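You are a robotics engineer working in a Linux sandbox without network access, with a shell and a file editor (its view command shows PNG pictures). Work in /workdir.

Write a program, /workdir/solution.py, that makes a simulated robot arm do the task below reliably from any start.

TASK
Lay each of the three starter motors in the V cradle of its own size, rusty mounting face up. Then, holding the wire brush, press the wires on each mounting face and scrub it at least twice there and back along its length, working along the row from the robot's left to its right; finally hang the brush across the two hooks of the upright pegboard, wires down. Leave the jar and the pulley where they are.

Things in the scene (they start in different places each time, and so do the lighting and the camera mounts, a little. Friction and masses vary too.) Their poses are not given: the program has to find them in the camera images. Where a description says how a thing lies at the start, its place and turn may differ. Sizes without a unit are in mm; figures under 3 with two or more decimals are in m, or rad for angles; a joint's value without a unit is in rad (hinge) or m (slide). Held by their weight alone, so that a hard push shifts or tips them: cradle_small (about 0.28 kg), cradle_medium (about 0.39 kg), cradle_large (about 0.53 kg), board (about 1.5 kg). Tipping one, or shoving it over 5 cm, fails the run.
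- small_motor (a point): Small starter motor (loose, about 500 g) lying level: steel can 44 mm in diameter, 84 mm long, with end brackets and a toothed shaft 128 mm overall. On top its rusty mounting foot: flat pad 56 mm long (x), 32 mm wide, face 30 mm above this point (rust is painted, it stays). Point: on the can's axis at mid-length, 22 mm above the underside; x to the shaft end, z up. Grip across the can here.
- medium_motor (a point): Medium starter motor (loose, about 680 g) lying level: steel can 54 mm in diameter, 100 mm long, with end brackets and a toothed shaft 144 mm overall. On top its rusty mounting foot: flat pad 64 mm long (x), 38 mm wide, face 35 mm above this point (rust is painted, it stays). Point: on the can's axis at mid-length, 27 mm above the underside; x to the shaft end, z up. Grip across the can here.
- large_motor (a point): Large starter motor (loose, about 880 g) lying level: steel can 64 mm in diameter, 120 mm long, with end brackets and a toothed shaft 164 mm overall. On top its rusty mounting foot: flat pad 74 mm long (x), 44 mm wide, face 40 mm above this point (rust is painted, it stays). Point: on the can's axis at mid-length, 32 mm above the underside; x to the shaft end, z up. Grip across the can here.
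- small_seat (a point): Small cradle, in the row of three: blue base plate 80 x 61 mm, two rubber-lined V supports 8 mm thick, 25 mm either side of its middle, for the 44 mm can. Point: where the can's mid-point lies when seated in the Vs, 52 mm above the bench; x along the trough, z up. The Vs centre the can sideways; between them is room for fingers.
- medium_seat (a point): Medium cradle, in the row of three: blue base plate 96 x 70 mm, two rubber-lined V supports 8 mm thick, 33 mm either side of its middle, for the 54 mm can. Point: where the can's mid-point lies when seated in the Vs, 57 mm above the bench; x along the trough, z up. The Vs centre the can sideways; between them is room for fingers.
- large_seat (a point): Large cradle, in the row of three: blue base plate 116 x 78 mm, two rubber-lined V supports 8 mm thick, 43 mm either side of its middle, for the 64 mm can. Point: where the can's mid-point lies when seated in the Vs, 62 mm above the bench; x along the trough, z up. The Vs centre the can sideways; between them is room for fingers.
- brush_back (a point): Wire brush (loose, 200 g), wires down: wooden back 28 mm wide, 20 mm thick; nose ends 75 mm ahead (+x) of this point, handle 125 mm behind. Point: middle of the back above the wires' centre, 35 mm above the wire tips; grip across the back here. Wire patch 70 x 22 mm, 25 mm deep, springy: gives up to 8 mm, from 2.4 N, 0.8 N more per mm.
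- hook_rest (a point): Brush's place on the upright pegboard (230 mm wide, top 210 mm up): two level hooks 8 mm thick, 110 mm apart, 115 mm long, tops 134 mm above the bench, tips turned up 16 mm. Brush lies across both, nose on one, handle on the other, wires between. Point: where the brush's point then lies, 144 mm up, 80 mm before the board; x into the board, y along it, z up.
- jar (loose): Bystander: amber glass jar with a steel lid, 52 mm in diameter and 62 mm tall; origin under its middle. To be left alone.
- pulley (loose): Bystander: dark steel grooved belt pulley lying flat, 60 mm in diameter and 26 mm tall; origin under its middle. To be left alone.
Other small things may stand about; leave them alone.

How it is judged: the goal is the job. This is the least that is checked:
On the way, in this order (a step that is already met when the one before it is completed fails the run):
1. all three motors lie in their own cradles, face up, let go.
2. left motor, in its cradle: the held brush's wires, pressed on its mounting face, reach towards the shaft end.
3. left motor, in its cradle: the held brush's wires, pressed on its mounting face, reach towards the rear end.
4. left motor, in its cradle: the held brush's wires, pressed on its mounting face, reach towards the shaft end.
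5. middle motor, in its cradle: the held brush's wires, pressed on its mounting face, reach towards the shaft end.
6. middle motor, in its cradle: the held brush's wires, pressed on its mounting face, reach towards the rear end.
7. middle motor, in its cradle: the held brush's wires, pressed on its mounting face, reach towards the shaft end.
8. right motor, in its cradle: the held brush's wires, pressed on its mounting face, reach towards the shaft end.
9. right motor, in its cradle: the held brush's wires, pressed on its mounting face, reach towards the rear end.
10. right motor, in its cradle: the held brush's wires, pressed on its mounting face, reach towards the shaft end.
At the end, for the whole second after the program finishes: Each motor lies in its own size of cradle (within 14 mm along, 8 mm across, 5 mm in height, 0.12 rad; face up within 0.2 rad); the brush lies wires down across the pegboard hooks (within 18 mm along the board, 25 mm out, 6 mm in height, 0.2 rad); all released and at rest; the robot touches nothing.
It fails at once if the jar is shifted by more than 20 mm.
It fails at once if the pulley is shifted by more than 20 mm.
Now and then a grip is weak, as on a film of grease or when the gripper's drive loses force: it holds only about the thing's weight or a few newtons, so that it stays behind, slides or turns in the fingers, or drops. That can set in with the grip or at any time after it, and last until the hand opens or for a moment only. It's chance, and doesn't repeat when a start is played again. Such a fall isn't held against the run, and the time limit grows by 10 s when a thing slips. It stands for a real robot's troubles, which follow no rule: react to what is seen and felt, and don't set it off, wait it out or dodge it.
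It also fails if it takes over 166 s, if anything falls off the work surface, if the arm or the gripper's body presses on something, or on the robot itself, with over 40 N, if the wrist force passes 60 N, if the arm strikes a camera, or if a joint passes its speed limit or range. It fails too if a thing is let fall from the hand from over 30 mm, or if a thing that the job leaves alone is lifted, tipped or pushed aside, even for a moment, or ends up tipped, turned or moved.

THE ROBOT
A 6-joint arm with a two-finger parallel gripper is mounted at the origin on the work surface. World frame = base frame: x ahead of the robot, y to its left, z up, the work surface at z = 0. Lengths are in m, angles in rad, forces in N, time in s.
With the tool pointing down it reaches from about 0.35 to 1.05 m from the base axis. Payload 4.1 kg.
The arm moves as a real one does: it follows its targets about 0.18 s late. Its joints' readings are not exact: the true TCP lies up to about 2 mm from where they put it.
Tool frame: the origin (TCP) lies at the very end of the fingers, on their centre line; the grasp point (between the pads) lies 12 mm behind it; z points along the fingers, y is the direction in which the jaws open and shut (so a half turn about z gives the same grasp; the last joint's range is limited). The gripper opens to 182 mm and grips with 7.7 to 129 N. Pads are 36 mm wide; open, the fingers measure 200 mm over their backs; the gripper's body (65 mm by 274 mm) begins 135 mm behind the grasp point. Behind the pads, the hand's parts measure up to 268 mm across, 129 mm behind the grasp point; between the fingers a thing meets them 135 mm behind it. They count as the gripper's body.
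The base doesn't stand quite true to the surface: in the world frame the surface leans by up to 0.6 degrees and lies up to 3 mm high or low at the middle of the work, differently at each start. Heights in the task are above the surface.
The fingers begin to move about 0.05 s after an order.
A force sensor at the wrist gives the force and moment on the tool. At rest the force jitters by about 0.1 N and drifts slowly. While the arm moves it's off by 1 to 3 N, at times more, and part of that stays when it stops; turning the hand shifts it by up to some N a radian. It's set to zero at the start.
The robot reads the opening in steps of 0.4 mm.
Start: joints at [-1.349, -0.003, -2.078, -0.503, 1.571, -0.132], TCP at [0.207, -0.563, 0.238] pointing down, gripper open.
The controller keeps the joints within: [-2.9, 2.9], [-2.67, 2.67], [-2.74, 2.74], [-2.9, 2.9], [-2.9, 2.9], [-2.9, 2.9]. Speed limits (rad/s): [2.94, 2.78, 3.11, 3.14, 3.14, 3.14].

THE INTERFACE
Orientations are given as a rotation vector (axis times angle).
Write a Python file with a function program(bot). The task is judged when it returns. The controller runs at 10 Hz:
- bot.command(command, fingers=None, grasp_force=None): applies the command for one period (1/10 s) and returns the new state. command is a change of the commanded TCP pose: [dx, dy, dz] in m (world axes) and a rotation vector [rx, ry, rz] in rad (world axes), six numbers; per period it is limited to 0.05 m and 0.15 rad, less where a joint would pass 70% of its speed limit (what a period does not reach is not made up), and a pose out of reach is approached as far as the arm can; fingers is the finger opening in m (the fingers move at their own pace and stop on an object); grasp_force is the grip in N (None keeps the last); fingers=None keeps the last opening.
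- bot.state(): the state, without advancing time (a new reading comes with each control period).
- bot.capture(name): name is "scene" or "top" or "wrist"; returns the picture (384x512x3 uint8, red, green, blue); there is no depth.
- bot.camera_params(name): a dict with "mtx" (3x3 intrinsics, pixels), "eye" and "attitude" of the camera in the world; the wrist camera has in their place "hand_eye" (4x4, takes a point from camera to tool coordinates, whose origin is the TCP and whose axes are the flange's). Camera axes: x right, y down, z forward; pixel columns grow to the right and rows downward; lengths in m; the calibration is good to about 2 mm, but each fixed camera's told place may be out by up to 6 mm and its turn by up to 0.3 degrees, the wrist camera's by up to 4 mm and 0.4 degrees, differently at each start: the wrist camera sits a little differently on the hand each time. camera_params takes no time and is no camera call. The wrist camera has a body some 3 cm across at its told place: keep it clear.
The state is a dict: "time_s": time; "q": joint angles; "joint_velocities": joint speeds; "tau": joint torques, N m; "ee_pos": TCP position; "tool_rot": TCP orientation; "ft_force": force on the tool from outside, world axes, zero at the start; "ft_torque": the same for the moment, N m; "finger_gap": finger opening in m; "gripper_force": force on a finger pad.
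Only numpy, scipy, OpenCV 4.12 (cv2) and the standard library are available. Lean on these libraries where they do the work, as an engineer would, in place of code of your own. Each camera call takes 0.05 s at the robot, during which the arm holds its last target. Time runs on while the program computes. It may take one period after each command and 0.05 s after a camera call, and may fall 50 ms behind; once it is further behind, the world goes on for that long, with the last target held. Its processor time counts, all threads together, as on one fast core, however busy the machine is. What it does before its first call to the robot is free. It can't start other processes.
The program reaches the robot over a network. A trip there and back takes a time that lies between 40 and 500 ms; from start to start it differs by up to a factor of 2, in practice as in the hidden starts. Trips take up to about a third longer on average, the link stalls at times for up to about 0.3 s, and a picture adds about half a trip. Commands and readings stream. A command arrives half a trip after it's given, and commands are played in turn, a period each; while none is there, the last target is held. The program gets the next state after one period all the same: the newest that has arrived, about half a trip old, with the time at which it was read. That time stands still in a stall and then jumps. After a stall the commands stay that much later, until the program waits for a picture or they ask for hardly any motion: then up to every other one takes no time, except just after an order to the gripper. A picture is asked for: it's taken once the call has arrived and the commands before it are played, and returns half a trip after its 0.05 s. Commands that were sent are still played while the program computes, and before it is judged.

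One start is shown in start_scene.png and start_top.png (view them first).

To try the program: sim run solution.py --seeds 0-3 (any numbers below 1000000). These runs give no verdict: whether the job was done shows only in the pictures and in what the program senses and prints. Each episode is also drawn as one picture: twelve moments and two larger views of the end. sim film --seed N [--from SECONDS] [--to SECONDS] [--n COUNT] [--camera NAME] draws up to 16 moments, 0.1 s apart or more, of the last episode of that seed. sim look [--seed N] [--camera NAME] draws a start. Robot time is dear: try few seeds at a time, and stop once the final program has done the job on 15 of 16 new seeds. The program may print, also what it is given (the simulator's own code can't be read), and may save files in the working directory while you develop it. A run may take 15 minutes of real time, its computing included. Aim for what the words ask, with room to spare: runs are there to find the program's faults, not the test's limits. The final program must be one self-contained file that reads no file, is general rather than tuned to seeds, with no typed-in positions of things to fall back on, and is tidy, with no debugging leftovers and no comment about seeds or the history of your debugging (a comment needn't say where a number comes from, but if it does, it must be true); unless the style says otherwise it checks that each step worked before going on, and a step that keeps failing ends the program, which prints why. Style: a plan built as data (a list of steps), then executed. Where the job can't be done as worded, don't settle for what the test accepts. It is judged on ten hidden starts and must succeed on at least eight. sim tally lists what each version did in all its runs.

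View /workdir/start_scene.png

View /workdir/start_top.png

```bash
cd /workdir; ls -la; sim --help; sim run --help; sim look --help; sim film --help; nproc; python3 -V
```

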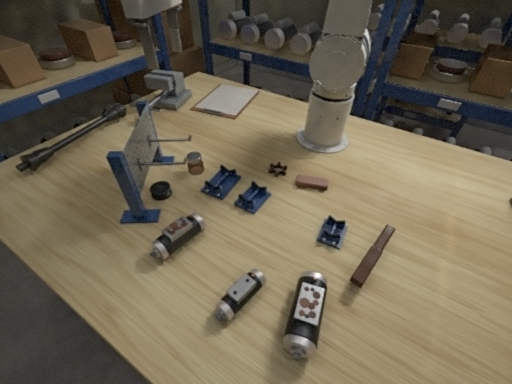

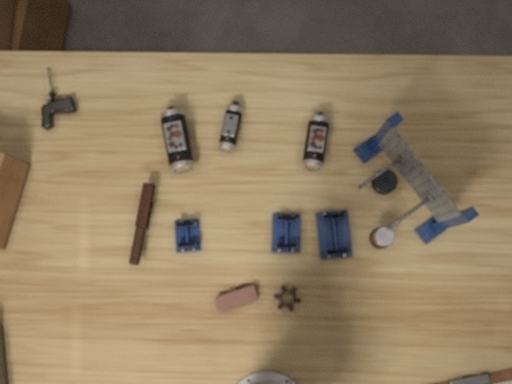

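```text
total 516
drwxr-xr-x  3 agent agent   4096 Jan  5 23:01 .
drwxr-xr-x 23 root  root    4096 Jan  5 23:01 ..
drwxr-xr-x  2 agent agent   4096 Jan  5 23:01 pics
-rw-r--r--  1 agent agent 277906 Jan  1  1970 start_scene.png
-rw-r--r--  1 agent agent 235314 Jan  1  1970 start_top.png
usage: sim [-h] {run,look,film,tally} ...

positional arguments:
  {run,look,film,tally}

options:
  -h, --help            show this help message and exit
usage: sim run [-h] [--seeds SEEDS] [--film] program

positional arguments:
  program

options:
  -h, --help     show this help message and exit
  --seeds SEEDS
  --film
usage: sim look [-h] [--seed SEED] [--camera CAMERA]

options:
  -h, --help       show this help message and exit
  --seed SEED
  --camera CAMERA
usage: sim film [-h] [--seed SEED] [--from START] [--to STOP] [--n N]
                [--camera CAMERA]

options:
  -h, --help       show this help message and exit
  --seed SEED
  --from START
  --to STOP
  --n N
  --camera CAMERA
4
Python 3.13.15
```

```bash
cd /workdir; for s in 1 2 3 4 5 6 7 8; do sim look --seed $s --camera top; done; sim look --seed 1 --camera wrist; sim look --seed 1; ls -la pics; sim tally
```

```text
picture: /workdir/pics/look_1.png
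picture: /workdir/pics/look_2.png
picture: /workdir/pics/look_3.png
picture: /workdir/pics/look_4.png
picture: /workdir/pics/look_5.png
picture: /workdir/pics/look_6.png
picture: /workdir/pics/look_7.png
picture: /workdir/pics/look_8.png
picture: /workdir/pics/look_9.png
picture: /workdir/pics/look_10.png
total 2448
drwxr-xr-x 2 agent agent   4096 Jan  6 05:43 .
drwxr-xr-x 3 agent agent   4096 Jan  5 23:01 ..
-rw-r--r-- 1 agent agent 238097 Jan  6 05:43 look_1.png
-rw-r--r-- 1 agent agent 279406 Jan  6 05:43 look_10.png
-rw-r--r-- 1 agent agent 239236 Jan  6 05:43 look_2.png
-rw-r--r-- 1 agent agent 237574 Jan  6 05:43 look_3.png
-rw-r--r-- 1 agent agent 234746 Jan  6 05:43 look_4.png
-rw-r--r-- 1 agent agent 238547 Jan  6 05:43 look_5.png
-rw-r--r-- 1 agent agent 234717 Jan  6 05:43 look_6.png
-rw-r--r-- 1 agent agent 237464 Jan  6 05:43 look_7.png
-rw-r--r-- 1 agent agent 240939 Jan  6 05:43 look_8.png
-rw-r--r-- 1 agent agent 293331 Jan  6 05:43 look_9.png
no runs yet
```

```bash
cd /workdir; mkdir -p dev; python3 -c "
import cv2,numpy as np
im=[cv2.imread(f'pics/look_{i}.png') for i in range(1,10)]
print([i.shape for i in im])
cv2.imwrite('dev/m.png',np.vstack([np.hstack(im[i:i+3]) for i in (0,3,6)]))"
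```

View /workdir/dev/m.png

```text
[(384, 512, 3), (384, 512, 3), (384, 512, 3), (384, 512, 3), (384, 512, 3), (384, 512, 3), (384, 512, 3), (384, 512, 3), (384, 512, 3)]
```

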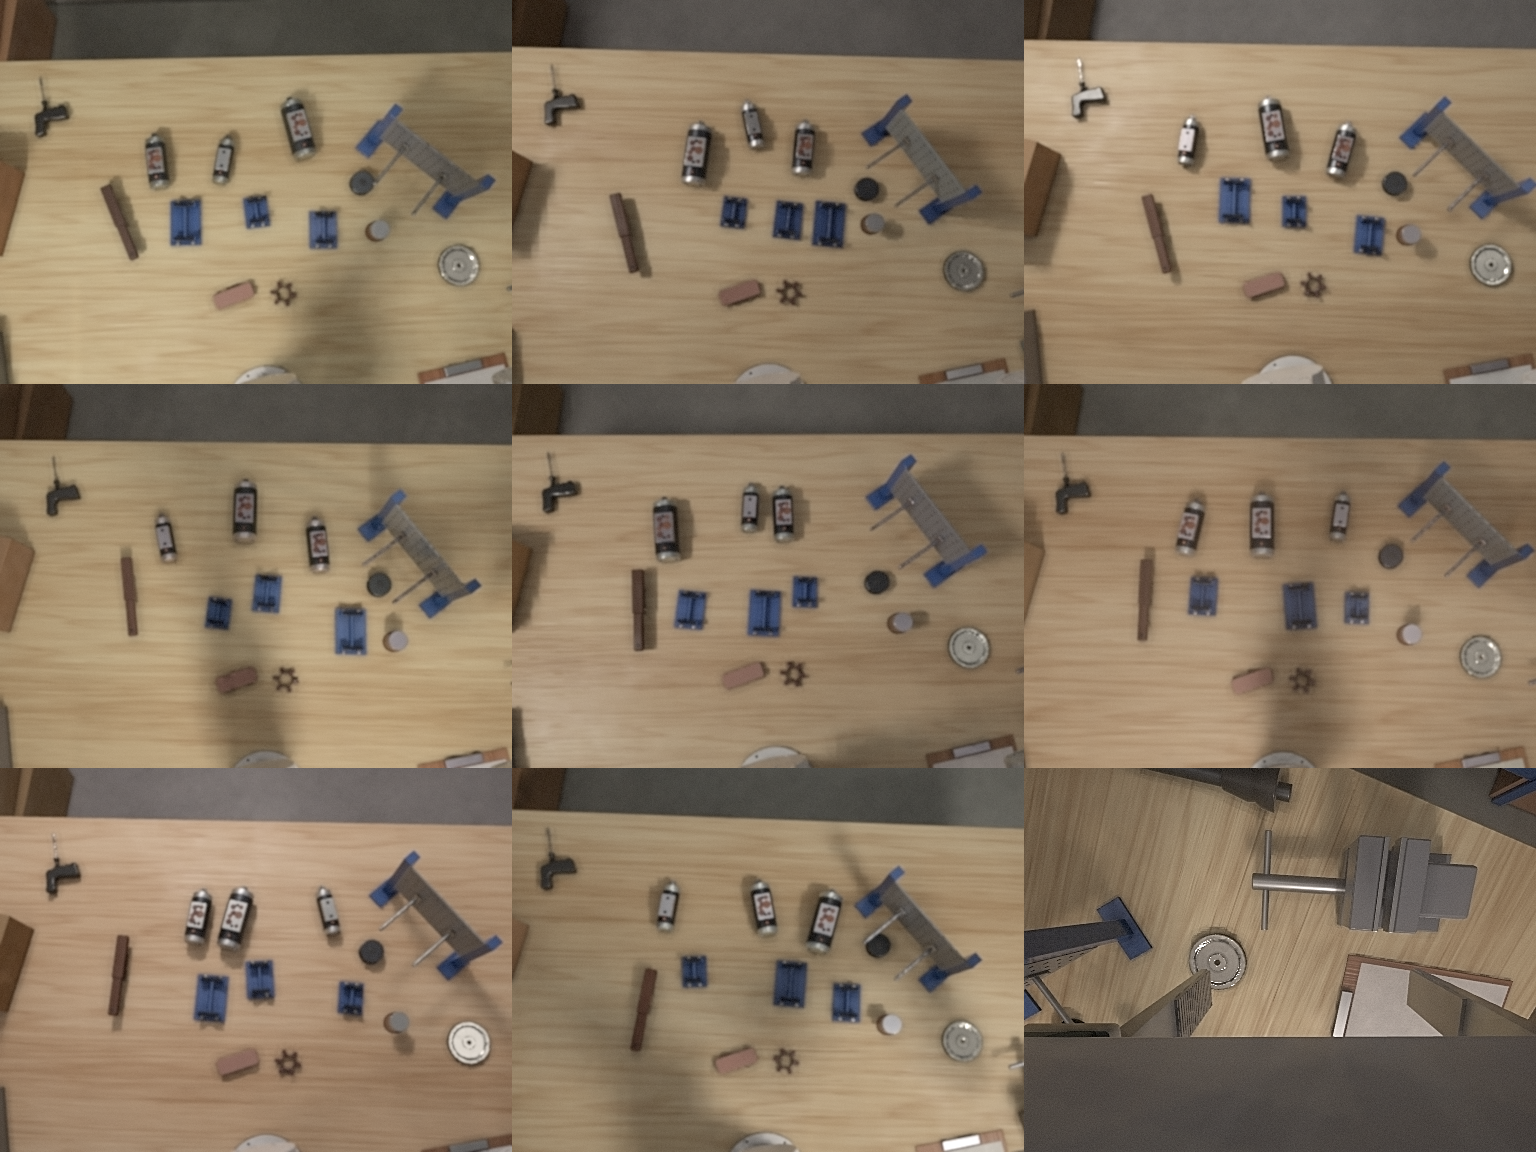

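```bash
cd /workdir; cat > dev/ex1.py <<'E'
import numpy as np, cv2, pickle, time
from scipy.spatial.transform import Rotation as R
def program(bot):
    np.set_printoptions(precision=4,suppress=True)
    s=bot.state(); print(s)
    P={n:bot.camera_params(n) for n in ('scene','top','wrist')}; print(P)
    D=dict(P=P,top=bot.capture('top'),scene=bot.capture('scene'),w=[],log=[])
    p=np.array(s['ee_pos']); r=R.from_rotvec(s['tool_rot']); print(r.as_matrix())
    D['w'].append((bot.capture('wrist'),bot.state()))
    pickle.dump(D,open('dev/ex1.pkl','wb'))
E
sim run dev/ex1.py --seeds 7
```

```text
seed 7: ran (2.0 s)
  peaks (forces smoothed over 0.04 s; joint_speed as a share of its limit): {'wrist_N': 0.02, 'joint_speed': 0.0}
  printed:
    {'time_s': 0.0, 'q': array([-1.3495, -0.003 , -2.0784, -0.5032,  1.5708, -0.1315]), 'joint_velocities': array([-0.0013,  0.0002,  0.0003, -0.0001,  0.0025, -0.002 ]), 'tau': array([ -0.2196, -28.2792,  37.2958,  -6.3945,  -0.0621,  -0.0758]), 'ee_pos': array([ 0.2072, -0.5626,  0.2378]), 'tool_rot': array([-2.576 ,  1.7966,  0.0017]), 'ft_force': array([0., 0., 0.]), 'ft_torque': array([ 0.0095, -0.0033, -0.0088]), 'gripper_force': 0.0, 'finger_gap': 0.182135}
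    {'scene': {'mtx': array([[269.2852,   0.    , 254.8369],
           [  0.    , 269.2852, 191.6954],
           [  0.    ,   0.    ,   1.    ]]), 'eye': array([0.8929, 0.2557, 0.5561]), 'attitude': array([-1.2764, -2.2587,  0.966 ])}, 'top': {'mtx': array([[495.6422,   0.    , 257.9153],
           [  0.    , 495.6422, 194.9657],
           [  0.    ,   0.    ,   1.    ]]), 'eye': array([0.2747, 0.0007, 1.2377]), 'attitude': array([-2.1395,  2.0812, -0.1794])}, 'wrist': {'mtx': array([[274.1025,   0.    , 261.6168],
           [  0.    , 274.1025, 191.4491],
           [  0.    ,   0.    ,   1.    ]]), 'hand_eye': array([[ 0.0001, -0.9763, -0.2163,  0.0776],
           [ 1.    ,  0.0002, -0.0003, -0.0244],
           [ 0.0003, -0.2163,  0.9763, -0.2431],
           [ 0.    ,  0.    ,  0.    ,  1.    ]])}}
    [[ 0.3455 -0.9384 -0.0003]
     [-0.9384 -0.3455  0.0014]
     [-0.0014 -0.0002 -1.    ]]
1 run
```

```bash
cd /workdir; cat > dev/ex2.py <<'E'
import numpy as np, cv2, pickle, time
from scipy.spatial.transform import Rotation as R
def down(yaw): return R.from_euler('z',yaw)*R.from_rotvec([np.pi,0,0])
def program(bot):
    np.set_printoptions(precision=4,suppress=True)
    s=bot.state()
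    P={n:bot.camera_params(n) for n in ('scene','top','wrist')}
    D=dict(P=P,top=bot.capture('top'),scene=bot.capture('scene'),w=[],log=[])
    C=dict(p=np.array(s['ee_pos']), r=R.from_rotvec(s['tool_rot']))
    def step(p,r,**k):
        s=bot.command(np.r_[p-C['p'],(r*C['r'].inv()).as_rotvec()],**k); C['p']=p;C['r']=r
        D['log'].append((p,r.as_rotvec(),s))
    def go(p,r,v=0.3,**k):
        p=np.array(p,float);p0=C['p'];r0=C['r'];w=(r*r0.inv()).as_rotvec()
        n=int(max(4,np.linalg.norm(p-p0)/v*15,np.linalg.norm(w)/1.2*15))+1
        for i in range(1,n+1):
            u=i/n;u=u*u*(3-2*u);step(p0+u*(p-p0),R.from_rotvec(u*w)*r0,**k)
    def hold(n,**k):
        for i in range(n): step(C['p'],C['r'],**k)
    def snap(**k):
        hold(5,**k); im=bot.capture('wrist'); s=bot.state(); D['w'].append((im,s))
        print(len(D['w'])-1,s['time_s'],s['ee_pos']-C['p'],(R.from_rotvec(s['tool_rot'])*C['r'].inv()).as_rotvec(),s['finger_gap'],s['ft_force'],s['q'])
    def top(u,v,z):
        c=P['top'];d=R.from_rotvec(c['attitude']).apply(np.linalg.solve(c['mtx'],[u,v,1]));return (c['eye']+d*(z-c['eye'][2])/d[2])[:2]
    snap()
    go(C['p']+[0,0,.06],C['r'])
    b=top(408,170,.13)
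    go([*b,.27],down(-.8));snap()
    go([*b,.25],down(.75));snap()
    go([*top(328,145,.03),.25],down(0));snap()
    go([*top(328,145,.03),.10],down(0));snap()
    go([*top(218,150,.03),.11],down(0));snap()
    go([*top(235,222,.03),.10],down(0));snap()
    go([*top(235,222,.03),.10],down(1.57));snap()
    go([*top(235,222,.03),.10],down(-1.57));snap()
    go([*top(120,200,.03),.10],down(0));snap()
    hold(10,fingers=.09);snap()
    D['scene2']=bot.capture('scene')
    hold(10,fingers=.04);snap()
    hold(10,fingers=.0);snap()
    go([*(top(120,200,.03)+[0,.06]),.12],R.from_rotvec([-.7,0,0])*down(1.57),fingers=.182);snap()
    go([*(top(198,150,.03)+[0,.05]),.12],R.from_rotvec([-.8,0,0])*down(1.57));snap()
    pickle.dump(D,open('dev/ex2.pkl','wb'))
E
sim run dev/ex2.py --seeds 7; python3 -c "
import cv2,numpy as np,pickle
D=pickle.load(open('dev/ex2.pkl','rb'))
im=[cv2.resize(i[...,::-1],None,fx=2,fy=2,interpolation=cv2.INTER_CUBIC) for i in [w[0] for w in D['w']]+[D['scene2']]]
for k in range(4):
  cv2.imwrite(f'dev/m{k}.png',np.vstack([np.hstack(im[4*k+i:4*k+i+2]) for i in (0,2)]))"
```

```text
seed 7: ran (36.35 s)
  peaks (forces smoothed over 0.04 s; joint_speed as a share of its limit): {'wrist_N': 2.57, 'joint_speed': 0.48}
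  printed:
    0 1.15 [ 0.  0. -0.] [ 0.  0. -0.] 0.182135 [-0.0666  0.1958 -0.0786] [-1.3495 -0.003  -2.0784 -0.5032  1.5708 -0.1315]
    1 4.575 [-0.0001 -0.0006  0.0008] [-0.0008 -0.0011 -0.0005] 0.182135 [-0.2054  0.2823  0.072 ] [-0.6361  0.0462 -1.9431 -0.4198  1.5708  0.1645]
    2 7.3167 [ 0.0002 -0.0008  0.0011] [-0.0005 -0.0007  0.0001] 0.182135 [-0.8169  0.2341  0.2765] [-0.6361  0.0675 -1.9713 -0.4689  1.5708 -1.3862]
    3 9.0333 [ 0.0005 -0.0013  0.001 ] [-0.0014 -0.0041 -0.0001] 0.182135 [-0.8196  0.6664  0.1935] [-0.3389  0.1082 -1.9286 -0.4703  1.5708 -0.3389]
    4 10.5667 [ 0.0007 -0.0001  0.0017] [-0.0009 -0.0025  0.0011] 0.182135 [-0.5684  0.5662  0.0369] [-0.3371  0.3327 -2.0818 -0.8463  1.5708 -0.3382]
    5 12.7 [ 0.     -0.0009  0.0012] [ 0.0002 -0.0024 -0.0006] 0.182135 [-0.6785  0.5191  0.1227] [ 0.0896  0.2769 -2.1302 -0.8387  1.5708  0.0902]
    6 14.425 [ 0.0002 -0.0003  0.0005] [ 0.     -0.0005 -0.0001] 0.182135 [-0.7014  0.2029  0.0189] [ 0.0152 -0.08   -2.5831 -0.9328  1.5708  0.0154]
    7 17.1667 [ 0.0002 -0.0004  0.0008] [ 0.0017 -0.0015 -0.    ] 0.182135 [-1.034  -0.5178 -0.0494] [ 0.0137 -0.0814 -2.5839 -0.9333  1.5725 -1.5562]
    8 21.8917 [-0.0008 -0.0008  0.0001] [ 0.0003  0.0017 -0.002 ] 0.182135 [ 0.1167 -0.4658  0.2694] [ 0.0137 -0.0814 -2.5839 -0.9301  1.5711  1.5857]
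    9 24.6333 [ 0.0003 -0.0007  0.0009] [-0.0005 -0.0019 -0.0004] 0.182135 [-0.9491  0.2176  0.0069] [ 0.5263  0.2585 -2.1926 -0.8817  1.5694  0.5267]
    10 26.375 [ 0.0003 -0.0007  0.0007] [-0.0006 -0.0017 -0.0003] 0.090155 [-0.83    0.1225  0.2423] [ 0.5263  0.2588 -2.1925 -0.8817  1.5694  0.5266]
    11 28.4083 [ 0.0003 -0.0007  0.0007] [-0.0006 -0.0017 -0.0003] 0.04015 [-0.7346  0.0154  0.1318] [ 0.5263  0.2588 -2.1925 -0.8817  1.5694  0.5266]
    12 30.1333 [ 0.0003 -0.0007  0.0007] [-0.0006 -0.0017 -0.0003] 0.000365 [-0.7889  0.2984 -0.0219] [ 0.5263  0.2588 -2.1925 -0.8817  1.5694  0.5266]
    13 33.0583 [ 0.0002 -0.0005  0.0009] [ 0.0017 -0.0003 -0.0002] 0.182135 [-1.1628 -0.2641 -0.1032] [ 0.8192  0.5605 -1.531   0.0293  1.1163 -0.6202]
    14 34.9917 [ 0.     -0.0001  0.0009] [ 0.0016 -0.0003  0.0007] 0.182135 [-1.5766 -0.3013 -0.1461] [ 0.5384  0.5362 -1.6673 -0.149   0.908  -0.8628]
seed 7 drawn, picture: /workdir/pics/film_2_7.png
1 run
```

View /workdir/dev/m0.png

View /workdir/dev/m1.png

View /workdir/dev/m2.png

View /workdir/dev/m3.png

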